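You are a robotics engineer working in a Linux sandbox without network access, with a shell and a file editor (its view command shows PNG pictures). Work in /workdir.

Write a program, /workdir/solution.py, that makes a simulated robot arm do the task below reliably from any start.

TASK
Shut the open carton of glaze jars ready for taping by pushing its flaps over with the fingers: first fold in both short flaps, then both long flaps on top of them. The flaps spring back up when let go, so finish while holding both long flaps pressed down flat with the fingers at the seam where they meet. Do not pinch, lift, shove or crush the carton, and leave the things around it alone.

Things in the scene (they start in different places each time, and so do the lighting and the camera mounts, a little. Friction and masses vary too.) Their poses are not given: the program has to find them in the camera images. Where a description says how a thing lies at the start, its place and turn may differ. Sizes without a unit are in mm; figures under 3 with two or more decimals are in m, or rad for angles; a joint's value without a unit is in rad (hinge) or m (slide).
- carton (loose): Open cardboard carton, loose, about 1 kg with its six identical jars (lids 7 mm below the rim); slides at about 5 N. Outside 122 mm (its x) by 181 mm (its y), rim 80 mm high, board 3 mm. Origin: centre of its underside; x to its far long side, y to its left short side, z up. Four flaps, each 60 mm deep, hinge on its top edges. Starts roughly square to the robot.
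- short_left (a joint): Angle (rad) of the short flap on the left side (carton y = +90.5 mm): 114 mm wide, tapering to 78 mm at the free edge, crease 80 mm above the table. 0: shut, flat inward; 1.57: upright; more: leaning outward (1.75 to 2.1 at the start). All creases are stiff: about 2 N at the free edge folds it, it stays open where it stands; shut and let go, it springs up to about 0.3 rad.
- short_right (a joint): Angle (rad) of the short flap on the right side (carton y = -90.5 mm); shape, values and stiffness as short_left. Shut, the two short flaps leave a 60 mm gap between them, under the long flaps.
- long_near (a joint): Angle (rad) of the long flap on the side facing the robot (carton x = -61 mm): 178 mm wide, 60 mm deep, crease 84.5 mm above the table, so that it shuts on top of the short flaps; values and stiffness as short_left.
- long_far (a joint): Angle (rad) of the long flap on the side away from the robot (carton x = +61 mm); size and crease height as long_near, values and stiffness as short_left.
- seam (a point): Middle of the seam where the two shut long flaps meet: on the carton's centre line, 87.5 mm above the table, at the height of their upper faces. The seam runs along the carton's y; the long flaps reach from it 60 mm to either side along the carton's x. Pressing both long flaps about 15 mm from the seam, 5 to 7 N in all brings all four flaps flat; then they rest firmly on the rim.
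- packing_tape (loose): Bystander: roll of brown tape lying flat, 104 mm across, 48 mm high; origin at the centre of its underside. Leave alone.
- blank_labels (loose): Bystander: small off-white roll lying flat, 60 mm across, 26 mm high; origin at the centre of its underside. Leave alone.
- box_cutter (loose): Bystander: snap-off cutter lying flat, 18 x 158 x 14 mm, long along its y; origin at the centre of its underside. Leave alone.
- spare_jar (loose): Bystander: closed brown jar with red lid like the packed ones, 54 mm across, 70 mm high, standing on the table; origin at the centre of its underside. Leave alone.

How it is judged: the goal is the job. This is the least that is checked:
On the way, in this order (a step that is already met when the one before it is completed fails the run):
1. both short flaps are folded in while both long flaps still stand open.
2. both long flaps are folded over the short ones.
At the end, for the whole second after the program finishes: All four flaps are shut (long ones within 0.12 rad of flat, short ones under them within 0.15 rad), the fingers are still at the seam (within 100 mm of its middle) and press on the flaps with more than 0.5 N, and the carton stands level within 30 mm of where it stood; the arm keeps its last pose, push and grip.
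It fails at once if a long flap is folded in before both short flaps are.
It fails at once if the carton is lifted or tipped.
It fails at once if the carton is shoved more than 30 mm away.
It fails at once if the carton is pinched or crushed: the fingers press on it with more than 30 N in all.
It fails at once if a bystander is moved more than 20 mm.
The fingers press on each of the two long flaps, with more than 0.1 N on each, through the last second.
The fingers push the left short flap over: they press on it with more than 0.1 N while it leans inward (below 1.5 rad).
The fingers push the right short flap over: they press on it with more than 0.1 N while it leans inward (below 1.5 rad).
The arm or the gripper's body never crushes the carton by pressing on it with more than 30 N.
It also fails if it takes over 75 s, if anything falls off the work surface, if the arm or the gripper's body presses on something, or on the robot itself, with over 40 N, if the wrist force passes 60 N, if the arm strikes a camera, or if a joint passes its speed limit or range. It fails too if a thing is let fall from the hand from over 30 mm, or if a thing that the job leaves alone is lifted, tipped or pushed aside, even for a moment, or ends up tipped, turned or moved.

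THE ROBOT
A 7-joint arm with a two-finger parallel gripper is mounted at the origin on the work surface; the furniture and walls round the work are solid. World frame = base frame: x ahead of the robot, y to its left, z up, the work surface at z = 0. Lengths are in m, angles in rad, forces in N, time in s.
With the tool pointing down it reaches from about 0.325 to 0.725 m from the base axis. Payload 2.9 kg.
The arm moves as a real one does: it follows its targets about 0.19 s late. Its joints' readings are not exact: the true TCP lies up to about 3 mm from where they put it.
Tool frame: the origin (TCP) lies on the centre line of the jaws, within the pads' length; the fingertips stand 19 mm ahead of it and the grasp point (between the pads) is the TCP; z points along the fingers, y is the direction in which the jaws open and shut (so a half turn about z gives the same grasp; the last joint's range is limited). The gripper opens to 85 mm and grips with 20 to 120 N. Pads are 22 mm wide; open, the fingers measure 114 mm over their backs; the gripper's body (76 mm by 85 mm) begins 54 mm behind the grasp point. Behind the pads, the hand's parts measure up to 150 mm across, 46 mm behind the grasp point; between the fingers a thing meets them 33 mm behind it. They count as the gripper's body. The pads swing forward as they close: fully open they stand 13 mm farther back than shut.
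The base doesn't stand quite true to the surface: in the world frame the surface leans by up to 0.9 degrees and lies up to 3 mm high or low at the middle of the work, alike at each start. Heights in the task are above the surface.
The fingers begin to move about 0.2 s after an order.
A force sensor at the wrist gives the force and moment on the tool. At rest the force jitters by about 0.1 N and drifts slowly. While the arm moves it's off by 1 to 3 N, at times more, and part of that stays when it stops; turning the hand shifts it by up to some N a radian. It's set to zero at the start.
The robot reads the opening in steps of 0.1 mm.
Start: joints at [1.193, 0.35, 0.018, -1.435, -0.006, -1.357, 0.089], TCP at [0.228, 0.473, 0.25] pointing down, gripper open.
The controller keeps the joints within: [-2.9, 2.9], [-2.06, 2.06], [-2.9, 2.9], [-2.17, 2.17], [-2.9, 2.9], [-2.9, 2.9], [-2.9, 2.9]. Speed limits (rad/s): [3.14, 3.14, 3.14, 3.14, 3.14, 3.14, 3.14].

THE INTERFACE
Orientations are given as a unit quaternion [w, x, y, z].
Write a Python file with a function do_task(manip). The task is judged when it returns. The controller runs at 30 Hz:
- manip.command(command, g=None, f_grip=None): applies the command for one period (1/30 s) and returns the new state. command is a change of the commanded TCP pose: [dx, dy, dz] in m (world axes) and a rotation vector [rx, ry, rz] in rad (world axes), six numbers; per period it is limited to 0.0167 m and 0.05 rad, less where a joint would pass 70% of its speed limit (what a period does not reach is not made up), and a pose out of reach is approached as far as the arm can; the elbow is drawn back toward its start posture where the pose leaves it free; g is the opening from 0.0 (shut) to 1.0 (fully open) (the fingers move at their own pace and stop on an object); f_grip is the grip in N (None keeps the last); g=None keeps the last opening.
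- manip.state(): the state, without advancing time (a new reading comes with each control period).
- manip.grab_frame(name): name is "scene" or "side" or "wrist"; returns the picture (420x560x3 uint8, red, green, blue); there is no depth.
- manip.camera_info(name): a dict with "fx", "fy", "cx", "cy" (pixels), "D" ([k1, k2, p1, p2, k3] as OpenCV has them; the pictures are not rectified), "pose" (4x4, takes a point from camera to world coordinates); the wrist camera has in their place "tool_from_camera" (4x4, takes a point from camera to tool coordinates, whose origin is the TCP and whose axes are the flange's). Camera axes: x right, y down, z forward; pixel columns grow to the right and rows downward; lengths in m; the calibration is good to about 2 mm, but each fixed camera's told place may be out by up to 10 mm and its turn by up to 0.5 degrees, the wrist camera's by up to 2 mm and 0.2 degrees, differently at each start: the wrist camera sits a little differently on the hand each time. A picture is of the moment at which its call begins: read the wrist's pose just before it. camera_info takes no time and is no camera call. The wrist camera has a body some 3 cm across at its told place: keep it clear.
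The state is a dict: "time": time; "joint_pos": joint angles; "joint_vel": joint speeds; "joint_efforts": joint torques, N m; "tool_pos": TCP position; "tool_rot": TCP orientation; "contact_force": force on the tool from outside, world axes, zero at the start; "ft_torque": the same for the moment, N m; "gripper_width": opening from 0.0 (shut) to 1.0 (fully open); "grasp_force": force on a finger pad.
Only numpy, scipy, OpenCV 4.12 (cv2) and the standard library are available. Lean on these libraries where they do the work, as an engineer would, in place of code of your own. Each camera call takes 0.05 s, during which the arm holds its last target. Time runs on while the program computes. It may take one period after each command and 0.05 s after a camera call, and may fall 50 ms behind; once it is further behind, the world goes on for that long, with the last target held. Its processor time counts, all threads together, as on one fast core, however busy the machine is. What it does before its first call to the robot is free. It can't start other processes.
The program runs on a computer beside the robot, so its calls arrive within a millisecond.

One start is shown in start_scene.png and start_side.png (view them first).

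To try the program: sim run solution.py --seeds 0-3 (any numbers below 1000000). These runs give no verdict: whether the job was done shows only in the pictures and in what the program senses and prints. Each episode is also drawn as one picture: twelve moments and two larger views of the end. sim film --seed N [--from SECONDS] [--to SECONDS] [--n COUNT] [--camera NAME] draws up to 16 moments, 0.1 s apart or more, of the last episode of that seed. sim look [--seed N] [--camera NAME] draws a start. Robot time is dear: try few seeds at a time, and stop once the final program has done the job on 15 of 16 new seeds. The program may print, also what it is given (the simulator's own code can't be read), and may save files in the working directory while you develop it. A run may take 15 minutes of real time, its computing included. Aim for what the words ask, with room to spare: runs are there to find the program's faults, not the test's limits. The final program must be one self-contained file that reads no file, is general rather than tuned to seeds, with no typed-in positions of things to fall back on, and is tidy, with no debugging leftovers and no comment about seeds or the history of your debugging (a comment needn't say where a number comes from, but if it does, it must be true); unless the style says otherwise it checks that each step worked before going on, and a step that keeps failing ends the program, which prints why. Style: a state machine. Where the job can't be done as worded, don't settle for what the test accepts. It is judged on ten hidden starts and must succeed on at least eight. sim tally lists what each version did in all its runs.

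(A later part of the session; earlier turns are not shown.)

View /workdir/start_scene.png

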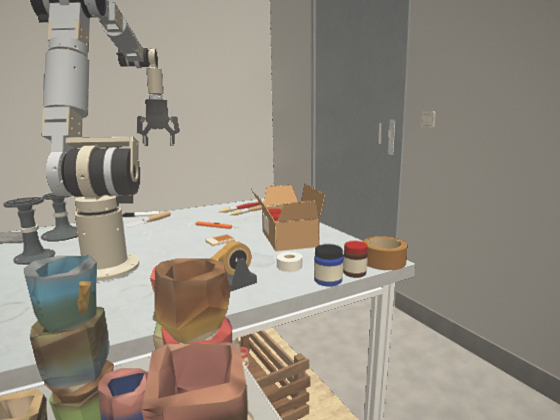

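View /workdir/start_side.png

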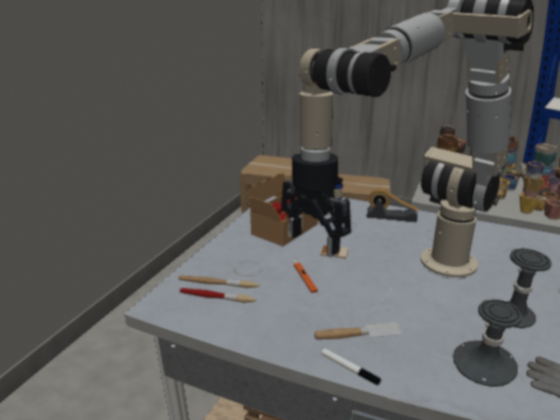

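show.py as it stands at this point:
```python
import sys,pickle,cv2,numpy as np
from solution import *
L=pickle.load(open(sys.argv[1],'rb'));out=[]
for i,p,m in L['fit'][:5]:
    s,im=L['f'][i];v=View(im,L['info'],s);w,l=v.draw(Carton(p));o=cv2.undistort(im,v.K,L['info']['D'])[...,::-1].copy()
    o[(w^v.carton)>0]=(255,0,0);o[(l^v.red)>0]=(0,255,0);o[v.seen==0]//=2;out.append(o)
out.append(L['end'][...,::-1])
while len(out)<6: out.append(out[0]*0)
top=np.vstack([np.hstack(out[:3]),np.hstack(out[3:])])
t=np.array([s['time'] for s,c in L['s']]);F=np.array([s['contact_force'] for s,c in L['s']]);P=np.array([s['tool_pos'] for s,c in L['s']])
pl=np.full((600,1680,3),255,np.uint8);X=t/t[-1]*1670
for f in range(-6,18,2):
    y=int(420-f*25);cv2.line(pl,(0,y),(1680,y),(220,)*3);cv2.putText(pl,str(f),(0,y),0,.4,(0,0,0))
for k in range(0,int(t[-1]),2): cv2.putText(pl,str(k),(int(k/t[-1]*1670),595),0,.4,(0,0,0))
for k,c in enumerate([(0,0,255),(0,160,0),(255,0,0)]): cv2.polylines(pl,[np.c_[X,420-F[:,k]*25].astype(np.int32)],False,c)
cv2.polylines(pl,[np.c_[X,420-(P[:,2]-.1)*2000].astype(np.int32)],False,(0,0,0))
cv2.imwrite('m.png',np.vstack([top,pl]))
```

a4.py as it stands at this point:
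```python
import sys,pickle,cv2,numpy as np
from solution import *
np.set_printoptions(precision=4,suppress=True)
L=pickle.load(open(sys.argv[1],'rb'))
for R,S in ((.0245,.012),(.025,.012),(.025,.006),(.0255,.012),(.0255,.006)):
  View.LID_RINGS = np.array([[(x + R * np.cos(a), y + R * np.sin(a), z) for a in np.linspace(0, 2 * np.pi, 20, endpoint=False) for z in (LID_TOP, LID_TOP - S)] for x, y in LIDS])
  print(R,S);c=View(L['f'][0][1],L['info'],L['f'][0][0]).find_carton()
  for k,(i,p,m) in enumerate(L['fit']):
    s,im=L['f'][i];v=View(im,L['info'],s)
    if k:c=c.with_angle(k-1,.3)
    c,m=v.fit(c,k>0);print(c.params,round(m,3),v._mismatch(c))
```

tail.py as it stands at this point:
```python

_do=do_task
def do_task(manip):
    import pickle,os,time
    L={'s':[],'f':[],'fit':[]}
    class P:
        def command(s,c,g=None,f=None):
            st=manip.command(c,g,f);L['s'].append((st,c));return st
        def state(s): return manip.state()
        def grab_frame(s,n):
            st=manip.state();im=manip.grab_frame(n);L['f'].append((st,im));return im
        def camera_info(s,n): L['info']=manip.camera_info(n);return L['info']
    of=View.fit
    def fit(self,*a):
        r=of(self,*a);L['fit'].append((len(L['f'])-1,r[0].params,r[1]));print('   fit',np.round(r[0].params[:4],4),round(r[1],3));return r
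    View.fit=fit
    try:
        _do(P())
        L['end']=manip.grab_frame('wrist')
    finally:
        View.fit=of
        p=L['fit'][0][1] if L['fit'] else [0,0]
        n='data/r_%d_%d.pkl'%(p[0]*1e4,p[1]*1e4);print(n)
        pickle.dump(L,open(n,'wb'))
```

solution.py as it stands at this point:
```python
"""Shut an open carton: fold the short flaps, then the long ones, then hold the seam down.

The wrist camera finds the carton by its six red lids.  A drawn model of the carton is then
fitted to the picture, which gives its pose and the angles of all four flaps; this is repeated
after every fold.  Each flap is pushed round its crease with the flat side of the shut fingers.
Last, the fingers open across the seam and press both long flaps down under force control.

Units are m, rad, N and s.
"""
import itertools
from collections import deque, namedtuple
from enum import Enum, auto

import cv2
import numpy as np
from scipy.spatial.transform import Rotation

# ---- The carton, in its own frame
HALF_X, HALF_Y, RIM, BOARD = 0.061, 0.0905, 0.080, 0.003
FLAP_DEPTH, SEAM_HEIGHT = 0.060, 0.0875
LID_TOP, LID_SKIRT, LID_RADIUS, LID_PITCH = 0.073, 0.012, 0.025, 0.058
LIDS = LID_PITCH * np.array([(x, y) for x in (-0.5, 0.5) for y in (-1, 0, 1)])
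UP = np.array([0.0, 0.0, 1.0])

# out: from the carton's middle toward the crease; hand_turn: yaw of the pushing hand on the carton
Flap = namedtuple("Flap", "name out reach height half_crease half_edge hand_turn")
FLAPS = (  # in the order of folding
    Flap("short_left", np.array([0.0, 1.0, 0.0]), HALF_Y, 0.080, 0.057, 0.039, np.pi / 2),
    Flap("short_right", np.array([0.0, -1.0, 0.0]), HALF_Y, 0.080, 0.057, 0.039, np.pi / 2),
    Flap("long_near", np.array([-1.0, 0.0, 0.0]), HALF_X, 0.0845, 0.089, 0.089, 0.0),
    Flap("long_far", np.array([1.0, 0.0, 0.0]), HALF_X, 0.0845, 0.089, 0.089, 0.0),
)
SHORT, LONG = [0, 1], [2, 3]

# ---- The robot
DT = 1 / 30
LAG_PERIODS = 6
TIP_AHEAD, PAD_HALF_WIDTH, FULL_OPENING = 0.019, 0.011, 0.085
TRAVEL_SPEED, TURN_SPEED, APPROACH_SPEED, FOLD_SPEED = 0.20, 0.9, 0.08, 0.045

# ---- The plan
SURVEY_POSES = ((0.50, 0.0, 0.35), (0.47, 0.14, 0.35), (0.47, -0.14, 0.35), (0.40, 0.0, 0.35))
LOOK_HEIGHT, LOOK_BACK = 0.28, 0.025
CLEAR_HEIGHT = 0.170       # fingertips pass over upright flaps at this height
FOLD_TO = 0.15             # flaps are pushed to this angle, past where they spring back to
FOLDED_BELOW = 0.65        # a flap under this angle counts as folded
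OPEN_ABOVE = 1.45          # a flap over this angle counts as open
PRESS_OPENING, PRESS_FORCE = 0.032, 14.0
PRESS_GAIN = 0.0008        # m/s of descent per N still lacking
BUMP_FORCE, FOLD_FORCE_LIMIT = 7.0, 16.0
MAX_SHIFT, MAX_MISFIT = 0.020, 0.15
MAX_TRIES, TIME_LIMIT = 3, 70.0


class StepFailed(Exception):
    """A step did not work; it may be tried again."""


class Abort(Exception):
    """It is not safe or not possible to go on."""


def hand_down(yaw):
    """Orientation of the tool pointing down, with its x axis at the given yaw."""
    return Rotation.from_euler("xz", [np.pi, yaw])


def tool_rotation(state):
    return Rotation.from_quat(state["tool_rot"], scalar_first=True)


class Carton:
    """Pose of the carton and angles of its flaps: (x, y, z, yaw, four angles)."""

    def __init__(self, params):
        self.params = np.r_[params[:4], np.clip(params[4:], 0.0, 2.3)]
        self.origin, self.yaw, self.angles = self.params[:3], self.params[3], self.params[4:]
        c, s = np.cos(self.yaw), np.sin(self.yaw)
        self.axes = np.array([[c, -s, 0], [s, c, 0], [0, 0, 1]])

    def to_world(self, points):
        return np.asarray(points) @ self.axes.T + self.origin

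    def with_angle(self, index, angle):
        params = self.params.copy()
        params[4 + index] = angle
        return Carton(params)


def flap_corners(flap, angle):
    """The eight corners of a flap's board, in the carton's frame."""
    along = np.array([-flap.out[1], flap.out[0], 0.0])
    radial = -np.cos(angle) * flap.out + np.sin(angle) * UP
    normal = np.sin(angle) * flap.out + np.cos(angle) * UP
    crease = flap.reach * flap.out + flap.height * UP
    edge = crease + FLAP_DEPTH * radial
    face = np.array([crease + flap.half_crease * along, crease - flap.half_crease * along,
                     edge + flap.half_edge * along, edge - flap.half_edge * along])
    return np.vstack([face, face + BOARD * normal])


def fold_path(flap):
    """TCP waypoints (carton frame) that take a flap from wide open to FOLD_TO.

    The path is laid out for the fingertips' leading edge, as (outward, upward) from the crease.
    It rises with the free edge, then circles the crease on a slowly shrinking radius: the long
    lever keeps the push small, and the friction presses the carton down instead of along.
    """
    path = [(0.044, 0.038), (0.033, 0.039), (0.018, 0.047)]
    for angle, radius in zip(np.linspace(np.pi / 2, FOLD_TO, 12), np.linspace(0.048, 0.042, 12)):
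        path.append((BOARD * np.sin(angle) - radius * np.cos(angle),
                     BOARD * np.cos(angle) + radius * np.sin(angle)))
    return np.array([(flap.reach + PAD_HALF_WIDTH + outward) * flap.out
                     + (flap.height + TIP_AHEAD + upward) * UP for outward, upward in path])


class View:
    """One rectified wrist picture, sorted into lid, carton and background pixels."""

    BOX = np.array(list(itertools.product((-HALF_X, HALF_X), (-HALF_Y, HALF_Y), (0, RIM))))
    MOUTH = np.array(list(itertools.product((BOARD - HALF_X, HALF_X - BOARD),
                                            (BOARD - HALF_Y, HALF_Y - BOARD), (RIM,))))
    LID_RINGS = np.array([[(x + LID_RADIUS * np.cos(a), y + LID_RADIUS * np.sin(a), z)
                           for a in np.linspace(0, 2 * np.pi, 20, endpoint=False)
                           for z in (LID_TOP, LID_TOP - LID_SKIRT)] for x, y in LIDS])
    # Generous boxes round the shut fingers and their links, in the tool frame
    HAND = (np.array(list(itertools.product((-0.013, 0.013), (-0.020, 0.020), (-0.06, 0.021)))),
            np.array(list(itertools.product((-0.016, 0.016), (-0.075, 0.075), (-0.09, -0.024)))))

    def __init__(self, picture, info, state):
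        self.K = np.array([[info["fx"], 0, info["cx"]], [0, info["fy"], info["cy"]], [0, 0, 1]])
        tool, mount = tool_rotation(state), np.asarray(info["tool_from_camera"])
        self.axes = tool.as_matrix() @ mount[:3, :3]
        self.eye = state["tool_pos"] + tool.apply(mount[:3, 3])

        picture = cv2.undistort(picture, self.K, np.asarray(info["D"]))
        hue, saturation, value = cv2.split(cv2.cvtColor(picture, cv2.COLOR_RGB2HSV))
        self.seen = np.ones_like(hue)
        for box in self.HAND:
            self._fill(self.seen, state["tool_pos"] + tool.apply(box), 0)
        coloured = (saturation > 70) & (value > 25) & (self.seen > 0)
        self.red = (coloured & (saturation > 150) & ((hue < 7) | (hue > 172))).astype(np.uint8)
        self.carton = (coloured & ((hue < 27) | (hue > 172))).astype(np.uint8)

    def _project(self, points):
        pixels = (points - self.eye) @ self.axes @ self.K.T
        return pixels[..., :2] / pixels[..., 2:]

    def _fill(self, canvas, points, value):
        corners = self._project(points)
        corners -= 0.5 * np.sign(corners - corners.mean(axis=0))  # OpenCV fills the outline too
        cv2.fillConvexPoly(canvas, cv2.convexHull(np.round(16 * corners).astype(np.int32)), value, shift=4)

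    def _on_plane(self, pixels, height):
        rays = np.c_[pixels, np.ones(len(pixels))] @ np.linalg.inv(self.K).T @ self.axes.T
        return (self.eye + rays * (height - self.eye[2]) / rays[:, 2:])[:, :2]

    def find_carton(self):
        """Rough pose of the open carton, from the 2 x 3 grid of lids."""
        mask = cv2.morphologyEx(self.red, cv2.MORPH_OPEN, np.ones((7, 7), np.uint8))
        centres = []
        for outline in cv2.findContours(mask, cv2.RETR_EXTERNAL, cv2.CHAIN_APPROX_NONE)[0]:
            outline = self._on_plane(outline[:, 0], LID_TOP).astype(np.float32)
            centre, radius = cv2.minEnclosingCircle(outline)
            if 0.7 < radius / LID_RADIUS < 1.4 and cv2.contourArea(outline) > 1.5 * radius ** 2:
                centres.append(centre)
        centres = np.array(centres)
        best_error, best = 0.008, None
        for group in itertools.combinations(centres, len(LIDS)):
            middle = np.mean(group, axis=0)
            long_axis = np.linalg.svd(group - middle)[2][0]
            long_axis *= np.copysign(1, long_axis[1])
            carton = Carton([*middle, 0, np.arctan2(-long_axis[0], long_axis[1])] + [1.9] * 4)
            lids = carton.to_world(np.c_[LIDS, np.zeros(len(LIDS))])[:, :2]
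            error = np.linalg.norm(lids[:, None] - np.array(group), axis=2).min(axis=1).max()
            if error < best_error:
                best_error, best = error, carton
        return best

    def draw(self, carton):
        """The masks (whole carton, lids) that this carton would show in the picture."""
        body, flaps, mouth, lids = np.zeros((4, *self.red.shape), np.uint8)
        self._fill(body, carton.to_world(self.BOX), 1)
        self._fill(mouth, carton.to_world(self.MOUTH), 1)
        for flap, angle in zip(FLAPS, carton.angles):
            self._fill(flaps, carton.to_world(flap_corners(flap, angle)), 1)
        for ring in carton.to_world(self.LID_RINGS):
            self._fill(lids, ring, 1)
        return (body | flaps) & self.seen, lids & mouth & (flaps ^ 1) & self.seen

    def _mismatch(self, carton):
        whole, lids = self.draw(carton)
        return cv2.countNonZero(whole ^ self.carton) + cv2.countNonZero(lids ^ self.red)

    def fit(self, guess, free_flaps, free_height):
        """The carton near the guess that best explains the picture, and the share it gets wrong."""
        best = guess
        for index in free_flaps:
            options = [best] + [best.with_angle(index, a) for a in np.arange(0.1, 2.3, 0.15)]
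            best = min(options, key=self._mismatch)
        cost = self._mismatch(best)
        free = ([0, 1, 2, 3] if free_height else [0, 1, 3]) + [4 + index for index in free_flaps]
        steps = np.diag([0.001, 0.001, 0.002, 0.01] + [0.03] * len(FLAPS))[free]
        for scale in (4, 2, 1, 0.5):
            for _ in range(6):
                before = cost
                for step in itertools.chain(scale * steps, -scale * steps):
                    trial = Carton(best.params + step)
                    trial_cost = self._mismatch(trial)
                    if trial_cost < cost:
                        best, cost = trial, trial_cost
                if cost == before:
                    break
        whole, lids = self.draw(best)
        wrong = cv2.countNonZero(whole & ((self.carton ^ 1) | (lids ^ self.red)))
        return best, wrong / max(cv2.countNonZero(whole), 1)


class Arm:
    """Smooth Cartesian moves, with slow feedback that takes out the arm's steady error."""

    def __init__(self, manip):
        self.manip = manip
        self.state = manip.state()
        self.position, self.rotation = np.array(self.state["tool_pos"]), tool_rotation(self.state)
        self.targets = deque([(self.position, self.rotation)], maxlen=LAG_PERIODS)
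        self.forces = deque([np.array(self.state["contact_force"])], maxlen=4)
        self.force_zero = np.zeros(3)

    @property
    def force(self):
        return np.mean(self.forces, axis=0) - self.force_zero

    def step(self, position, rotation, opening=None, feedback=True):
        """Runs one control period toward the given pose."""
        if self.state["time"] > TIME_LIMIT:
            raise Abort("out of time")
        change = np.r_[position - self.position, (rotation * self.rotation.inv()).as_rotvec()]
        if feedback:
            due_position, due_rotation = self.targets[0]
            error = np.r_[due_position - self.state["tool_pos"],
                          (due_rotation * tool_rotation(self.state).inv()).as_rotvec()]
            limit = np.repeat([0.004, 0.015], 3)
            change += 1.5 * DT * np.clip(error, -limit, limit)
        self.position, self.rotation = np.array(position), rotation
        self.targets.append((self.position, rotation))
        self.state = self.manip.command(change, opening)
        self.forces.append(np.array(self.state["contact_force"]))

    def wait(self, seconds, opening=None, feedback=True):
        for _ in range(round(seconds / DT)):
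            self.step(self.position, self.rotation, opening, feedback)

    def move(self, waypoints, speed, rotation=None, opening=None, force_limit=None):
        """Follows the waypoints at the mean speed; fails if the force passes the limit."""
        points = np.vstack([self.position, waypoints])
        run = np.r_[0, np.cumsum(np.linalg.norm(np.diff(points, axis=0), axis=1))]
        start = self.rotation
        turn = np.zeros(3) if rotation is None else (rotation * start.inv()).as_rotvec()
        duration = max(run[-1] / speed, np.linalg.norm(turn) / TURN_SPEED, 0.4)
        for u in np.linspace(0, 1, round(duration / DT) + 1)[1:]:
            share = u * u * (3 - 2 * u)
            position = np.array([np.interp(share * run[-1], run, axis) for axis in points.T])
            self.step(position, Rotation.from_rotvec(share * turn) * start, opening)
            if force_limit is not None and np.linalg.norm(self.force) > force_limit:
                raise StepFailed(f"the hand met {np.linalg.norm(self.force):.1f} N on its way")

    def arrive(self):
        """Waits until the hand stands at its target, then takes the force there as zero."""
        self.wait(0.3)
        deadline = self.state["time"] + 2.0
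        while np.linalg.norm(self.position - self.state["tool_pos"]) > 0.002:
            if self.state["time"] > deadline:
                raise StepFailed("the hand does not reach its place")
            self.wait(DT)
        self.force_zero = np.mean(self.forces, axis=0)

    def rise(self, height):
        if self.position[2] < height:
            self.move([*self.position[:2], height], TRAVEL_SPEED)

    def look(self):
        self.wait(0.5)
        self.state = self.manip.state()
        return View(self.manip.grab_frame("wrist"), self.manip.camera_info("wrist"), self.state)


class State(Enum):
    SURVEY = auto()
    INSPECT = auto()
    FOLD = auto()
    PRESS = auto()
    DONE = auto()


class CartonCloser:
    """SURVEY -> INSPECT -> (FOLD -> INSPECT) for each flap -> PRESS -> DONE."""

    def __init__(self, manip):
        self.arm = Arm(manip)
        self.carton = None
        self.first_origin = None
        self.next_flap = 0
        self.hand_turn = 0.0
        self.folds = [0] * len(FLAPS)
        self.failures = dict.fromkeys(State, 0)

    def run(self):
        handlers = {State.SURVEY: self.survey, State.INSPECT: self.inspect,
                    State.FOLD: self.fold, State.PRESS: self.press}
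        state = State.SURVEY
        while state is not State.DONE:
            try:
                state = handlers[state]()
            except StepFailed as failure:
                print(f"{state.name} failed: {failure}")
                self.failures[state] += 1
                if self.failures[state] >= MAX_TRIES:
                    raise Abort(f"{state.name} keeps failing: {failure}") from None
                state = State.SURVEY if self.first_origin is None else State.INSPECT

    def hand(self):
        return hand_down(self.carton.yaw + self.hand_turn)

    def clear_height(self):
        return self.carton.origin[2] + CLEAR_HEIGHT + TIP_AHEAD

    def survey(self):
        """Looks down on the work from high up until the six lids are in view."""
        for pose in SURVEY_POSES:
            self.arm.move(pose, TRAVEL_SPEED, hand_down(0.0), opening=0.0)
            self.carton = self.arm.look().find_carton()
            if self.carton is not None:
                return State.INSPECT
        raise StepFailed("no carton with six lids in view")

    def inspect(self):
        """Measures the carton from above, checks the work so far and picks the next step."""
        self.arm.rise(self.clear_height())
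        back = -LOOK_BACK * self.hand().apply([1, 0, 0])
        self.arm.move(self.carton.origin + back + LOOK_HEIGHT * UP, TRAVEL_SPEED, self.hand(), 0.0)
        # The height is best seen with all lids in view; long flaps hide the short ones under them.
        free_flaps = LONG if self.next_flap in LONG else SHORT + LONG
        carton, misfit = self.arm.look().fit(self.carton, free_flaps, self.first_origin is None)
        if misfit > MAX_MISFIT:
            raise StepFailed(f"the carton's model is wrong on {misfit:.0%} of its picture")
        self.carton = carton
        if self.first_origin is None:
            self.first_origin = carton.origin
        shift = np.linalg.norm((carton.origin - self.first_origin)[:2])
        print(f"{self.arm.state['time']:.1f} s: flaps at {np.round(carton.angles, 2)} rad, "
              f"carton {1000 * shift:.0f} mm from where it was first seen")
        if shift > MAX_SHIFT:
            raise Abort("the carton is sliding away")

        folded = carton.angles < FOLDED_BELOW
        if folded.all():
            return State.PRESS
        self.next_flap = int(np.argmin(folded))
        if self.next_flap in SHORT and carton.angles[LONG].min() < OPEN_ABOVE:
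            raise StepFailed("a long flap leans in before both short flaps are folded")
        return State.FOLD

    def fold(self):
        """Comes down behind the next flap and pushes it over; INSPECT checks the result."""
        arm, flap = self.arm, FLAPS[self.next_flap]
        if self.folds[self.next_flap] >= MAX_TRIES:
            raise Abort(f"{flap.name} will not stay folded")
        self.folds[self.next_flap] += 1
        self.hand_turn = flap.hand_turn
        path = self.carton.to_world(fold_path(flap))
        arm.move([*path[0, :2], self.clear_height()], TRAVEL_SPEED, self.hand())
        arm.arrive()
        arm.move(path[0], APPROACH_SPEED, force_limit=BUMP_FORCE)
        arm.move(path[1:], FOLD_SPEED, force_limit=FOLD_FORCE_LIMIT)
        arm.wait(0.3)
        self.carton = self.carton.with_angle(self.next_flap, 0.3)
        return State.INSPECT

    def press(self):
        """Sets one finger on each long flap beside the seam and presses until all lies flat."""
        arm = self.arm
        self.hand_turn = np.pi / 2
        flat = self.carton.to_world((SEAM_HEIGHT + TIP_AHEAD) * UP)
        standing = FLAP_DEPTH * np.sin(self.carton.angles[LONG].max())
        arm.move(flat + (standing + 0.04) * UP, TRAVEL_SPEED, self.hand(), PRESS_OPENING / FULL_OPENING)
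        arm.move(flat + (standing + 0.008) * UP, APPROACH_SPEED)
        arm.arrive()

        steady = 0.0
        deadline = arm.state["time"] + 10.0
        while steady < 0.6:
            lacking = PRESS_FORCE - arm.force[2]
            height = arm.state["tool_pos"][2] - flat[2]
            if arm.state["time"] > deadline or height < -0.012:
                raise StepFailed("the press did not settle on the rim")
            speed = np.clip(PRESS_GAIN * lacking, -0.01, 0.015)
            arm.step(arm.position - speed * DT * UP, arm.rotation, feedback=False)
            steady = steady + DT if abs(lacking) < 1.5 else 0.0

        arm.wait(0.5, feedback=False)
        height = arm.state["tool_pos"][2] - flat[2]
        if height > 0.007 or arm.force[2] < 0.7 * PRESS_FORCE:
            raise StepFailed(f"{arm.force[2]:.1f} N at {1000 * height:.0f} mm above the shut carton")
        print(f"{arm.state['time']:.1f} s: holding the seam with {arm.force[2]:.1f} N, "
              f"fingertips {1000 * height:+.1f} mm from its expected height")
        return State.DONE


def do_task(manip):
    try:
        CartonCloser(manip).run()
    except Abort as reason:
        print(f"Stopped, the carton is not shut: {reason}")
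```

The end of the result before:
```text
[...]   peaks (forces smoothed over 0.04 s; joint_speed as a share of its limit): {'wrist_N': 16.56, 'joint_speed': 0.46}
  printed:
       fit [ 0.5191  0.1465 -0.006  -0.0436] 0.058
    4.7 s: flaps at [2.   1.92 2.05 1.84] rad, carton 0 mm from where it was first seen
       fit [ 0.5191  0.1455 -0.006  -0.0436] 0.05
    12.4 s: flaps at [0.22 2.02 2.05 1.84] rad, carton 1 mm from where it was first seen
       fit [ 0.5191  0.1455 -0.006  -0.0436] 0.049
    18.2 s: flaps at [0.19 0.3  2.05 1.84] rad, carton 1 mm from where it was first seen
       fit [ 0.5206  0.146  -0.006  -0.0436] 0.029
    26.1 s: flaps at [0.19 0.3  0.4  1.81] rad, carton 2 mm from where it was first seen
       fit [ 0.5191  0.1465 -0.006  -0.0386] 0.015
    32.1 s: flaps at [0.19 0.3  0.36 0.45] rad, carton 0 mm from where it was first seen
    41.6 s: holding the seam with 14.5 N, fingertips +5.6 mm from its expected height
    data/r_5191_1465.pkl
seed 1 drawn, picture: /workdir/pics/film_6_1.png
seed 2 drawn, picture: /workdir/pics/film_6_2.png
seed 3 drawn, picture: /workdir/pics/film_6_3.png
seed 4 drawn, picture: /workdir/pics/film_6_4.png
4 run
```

```bash
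cd /workdir; python3 show.py data/r_4527_1825.pkl; cp m.png m1.png;python3 show.py data/r_5191_1465.pkl
```

View /workdir/m.png

View /workdir/m1.png

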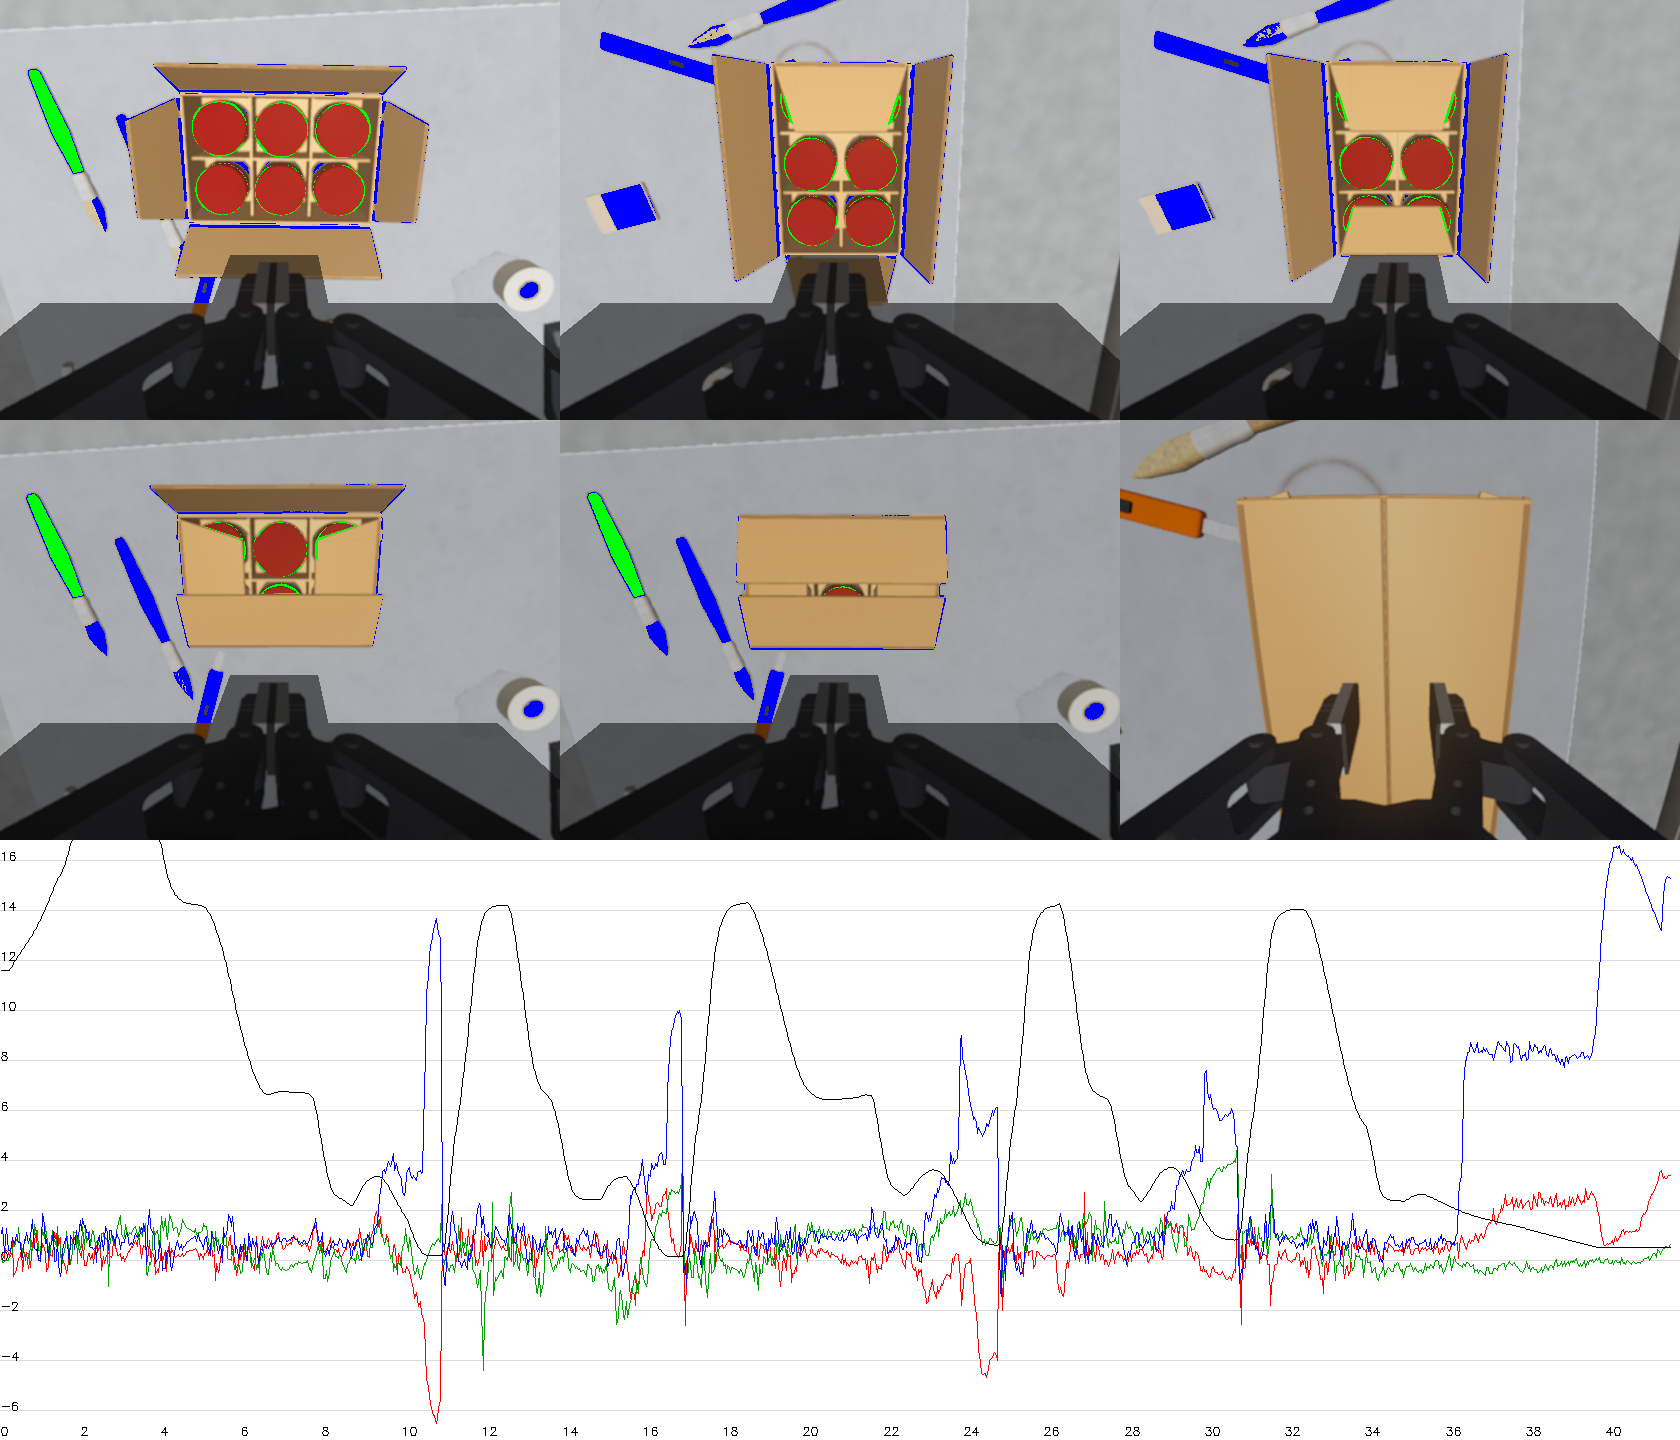

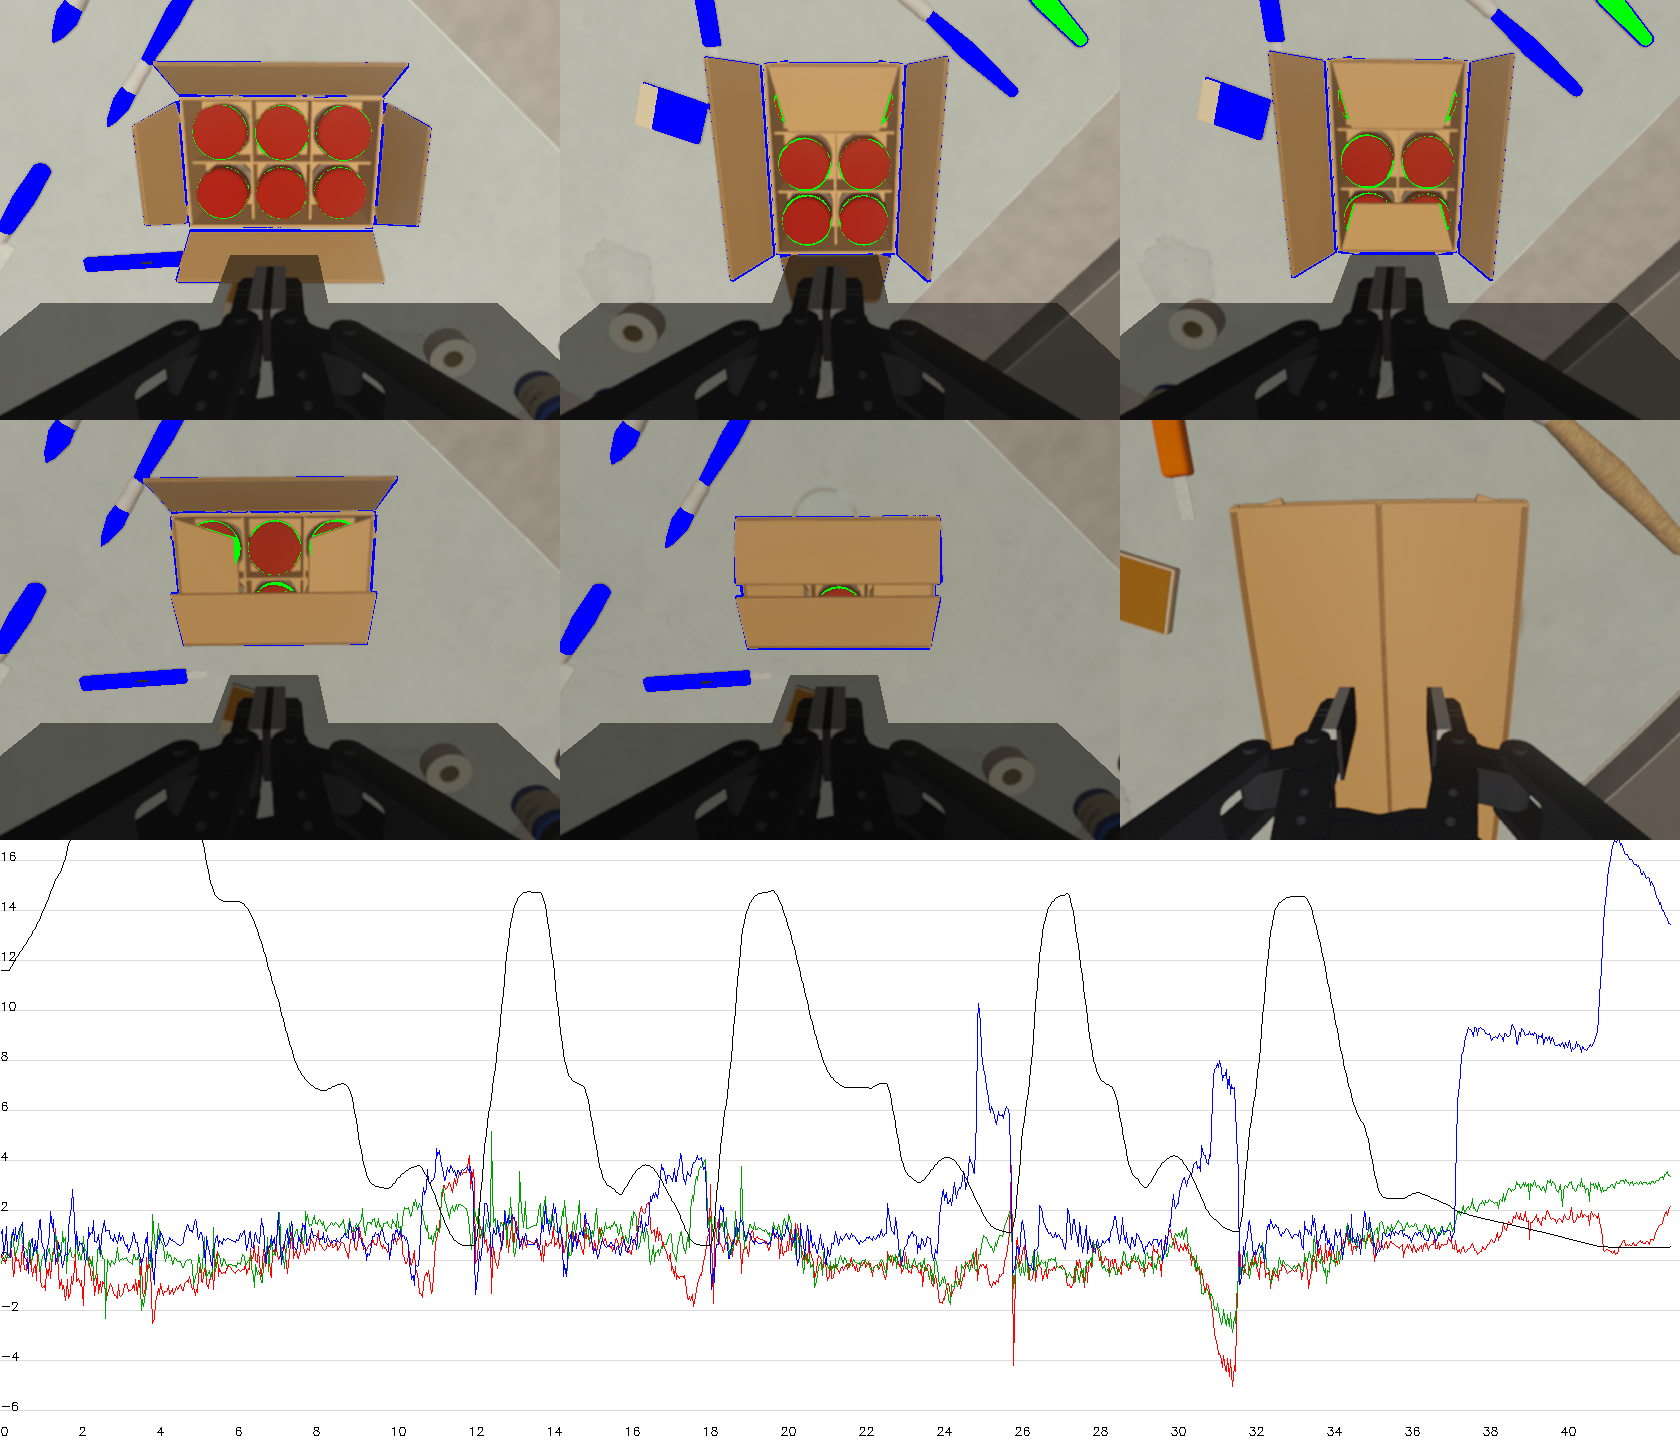

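```bash
cd /workdir; python3 - <<'E'
s=open('solution.py').read()
def rep(a,b):
    global s
    assert a in s,a
    s=s.replace(a,b)
rep('"""Pose of the carton and angles of its flaps: (x, y, z, yaw, four angles)."""','"""Place of the carton on the work surface and angles of its flaps: (x, y, yaw, four angles)."""')
rep("np.r_[params[:4], np.clip(params[4:], 0.0, 2.3)]","np.r_[params[:3], np.clip(params[3:], 0.0, 2.3)]")
rep("self.params[:3], self.params[3], self.params[4:]","np.r_[params[:2], 0.0], params[2], self.params[3:]")
rep("params[4 + index] = angle","params[3 + index] = angle")
rep("Carton([*middle, 0, np","Carton([*middle, np")
rep("free_flaps, free_height):","free_flaps):")
rep("([0, 1, 2, 3] if free_height else [0, 1, 3]) + [4 + index","[0, 1, 2] + [3 + index")
rep("[0.001, 0.001, 0.002, 0.01]","[0.001, 0.001, 0.01]")
rep("        # The height is best seen with all lids in view; long flaps hide the short ones under them.\n","        # Once the long flaps go down, they hide the short ones and hold them in.\n")
rep("free_flaps, self.first_origin is None)","free_flaps)")
rep("np.linalg.norm((carton.origin - self.first_origin)[:2])","np.linalg.norm(carton.origin - self.first_origin)")
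rep('''    def clear_height(self):
        return self.carton.origin[2] + CLEAR_HEIGHT + TIP_AHEAD

''','')
rep("self.clear_height()","CLEAR_HEIGHT")
rep("CLEAR_HEIGHT = 0.170       # fingertips pass over upright flaps at this height","CLEAR_HEIGHT = 0.190       # with the TCP this high, the fingertips pass over upright flaps")
rep("FOLD_TO = 0.15 ","FOLD_TO = 0.20 ")
rep('''        picture = cv2.undistort(picture, self.K, np.asarray(info["D"]))
''','''        picture = white_balanced(cv2.undistort(picture, self.K, np.asarray(info["D"])))
''')
rep('''class View:''','''def white_balanced(picture):
    """Takes the tint of the light out of the picture, judging it by the greyish background."""
    sample = picture[::4, ::4].reshape(-1, 3)
    brightest = sample.max(axis=1)
    grey = sample[(brightest > 60) & (sample.min(axis=1) > 0.7 * brightest)]
    if len(grey) < 100:
        return picture
    tint = np.median(grey, axis=0)
    return cv2.transform(picture, np.diag(tint.min() / tint))


class View:''')
rep("(saturation > 150) & ((hue < 7)","(saturation > 130) & ((hue < 8)")
rep("1.5 * DT","2.0 * DT")
rep('self.state["time"] + 2.0','self.state["time"] + 3.0')
rep('["tool_pos"]) > 0.002','["tool_pos"]) > 0.0025')
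a=s.index("        steady = 0.0\n");b=s.index("        print(f\"{arm.state['time']:.1f} s: holding")
s=s[:a]+'''        while arm.force[2] < PRESS_FORCE:
            if arm.position[2] < flat[2] - 0.020:
                raise StepFailed("the fingers found no rim to press on")
            speed = PRESS_SPEED * (1.0 if arm.force[2] < 0.25 * PRESS_FORCE else 0.5)
            arm.step(arm.position - speed * DT * UP, arm.rotation, feedback=False)

        arm.wait(1.0, feedback=False)
        height = arm.state["tool_pos"][2] - flat[2]
        if abs(height) > FLAT_WITHIN or not HOLD_FORCES[0] < arm.force[2] < HOLD_FORCES[1]:
            raise StepFailed(f"{arm.force[2]:.1f} N at {1000 * height:+.0f} mm from the shut carton's top")
'''+s[b:]
rep('''PRESS_OPENING, PRESS_FORCE = 0.032, 14.0
PRESS_GAIN = 0.0008        # m/s of descent per N still lacking
''','''PRESS_OPENING, PRESS_SPEED = 0.032, 0.010
PRESS_FORCE = 11.0         # more than the creases resist, so it is only reached on the rim
HOLD_FORCES = (9.0, 24.0)
FLAT_WITHIN = 0.005        # fingertips this near the shut carton's top: the flaps lie flat
''')
rep("press both long flaps down under force control.","press both long flaps down until they rest on the rim.")
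open('solution.py','w').write(s)
E
sed -i 's/params\[:4\],4/params[:3],4/' tail.py
cat > a4.py <<'E'
import sys,pickle,cv2,numpy as np,glob
from solution import *
np.set_printoptions(precision=4,suppress=True)
for n in sorted(glob.glob('data/r_*')):
  L=pickle.load(open(n,'rb'));print(n)
  c=View(L['f'][0][1],L['info'],L['f'][0][0]).find_carton()
  for k,(i,p,m) in enumerate(L['fit']):
    s,im=L['f'][i];v=View(im,L['info'],s)
    if k:c=c.with_angle(k-1,.3)
    c,m=v.fit(c,LONG if k>2 else SHORT+LONG);print(c.params,round(m,3))
E
python3 a4.py
cat > fault.py <<'E'

_fp=fold_path; _seen=set()
def fold_path(flap):
    p=_fp(flap)
    if flap.name in('short_left','short_right','long_far') and flap.name not in _seen:
        _seen.add(flap.name); return p[:10]
    return p
E
cat solution.py fault.py tail.py > dbg.py; sim run dbg.py --seeds 5
```

```text
data/r_4527_1825.pkl
seed 5: ran (60.53 s, 0.56 s of it while the program computed)
  peaks (forces smoothed over 0.04 s; joint_speed as a share of its limit): {'wrist_N': 18.0, 'joint_speed': 0.45}
  printed:
       fit [0.5007 0.0716 0.0703] 0.05
    4.3 s: flaps at [1.75 1.87 1.88 1.75] rad, carton 0 mm from where it was first seen
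       fit [0.4987 0.0736 0.0753] 0.062
    11.3 s: flaps at [0.79 1.72 1.87 1.75] rad, carton 3 mm from where it was first seen
       fit [0.4987 0.0736 0.0753] 0.06
    18.5 s: flaps at [0.2  1.72 1.87 1.75] rad, carton 3 mm from where it was first seen
       fit [0.4987 0.0736 0.0753] 0.051
    23.8 s: flaps at [0.26 0.76 1.87 1.75] rad, carton 3 mm from where it was first seen
       fit [0.4982 0.0736 0.0703] 0.057
    29.7 s: flaps at [0.06 0.28 1.87 1.76] rad, carton 3 mm from where it was first seen
       fit [0.5002 0.0716 0.0703] 0.044
    37.2 s: flaps at [0.06 0.28 0.34 1.76] rad, carton 1 mm from where it was first seen
       fit [0.5002 0.0711 0.0753] 0.044
    43.3 s: flaps at [0.06 0.28 0.34 0.86] rad, carton 1 mm from where it was first seen
       fit [0.5002 0.0711 0.0753] 0.029
    50.0 s: flaps at [0.06 0.28 0.34 0.2 ] rad, carton 1 mm from where it was first seen
    59.2 s: holding the seam with 17.0 N, fingertips -0.8 mm from its expected height
    data/r_5006_715.pkl
seed 5 drawn, picture: /workdir/pics/film_7_5.png
1 run
Traceback (most recent call last):
  File "/workdir/a4.py", line 10, in <module>
    c,m=v.fit(c,LONG if k>2 else SHORT+LONG);print(c.params,round(m,3))
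        ~~~~~^^^^^^^^^^^^^^^^^^^^^^^^^^^^^^^
  File "/workdir/solution.py", line 212, in fit
    options = [best] + [best.with_angle(index, a) for a in np.arange(0.1, 2.3, 0.15)]
                        ^^^^^^^^^^^^^^^
AttributeError: 'NoneType' object has no attribute 'with_angle'
```

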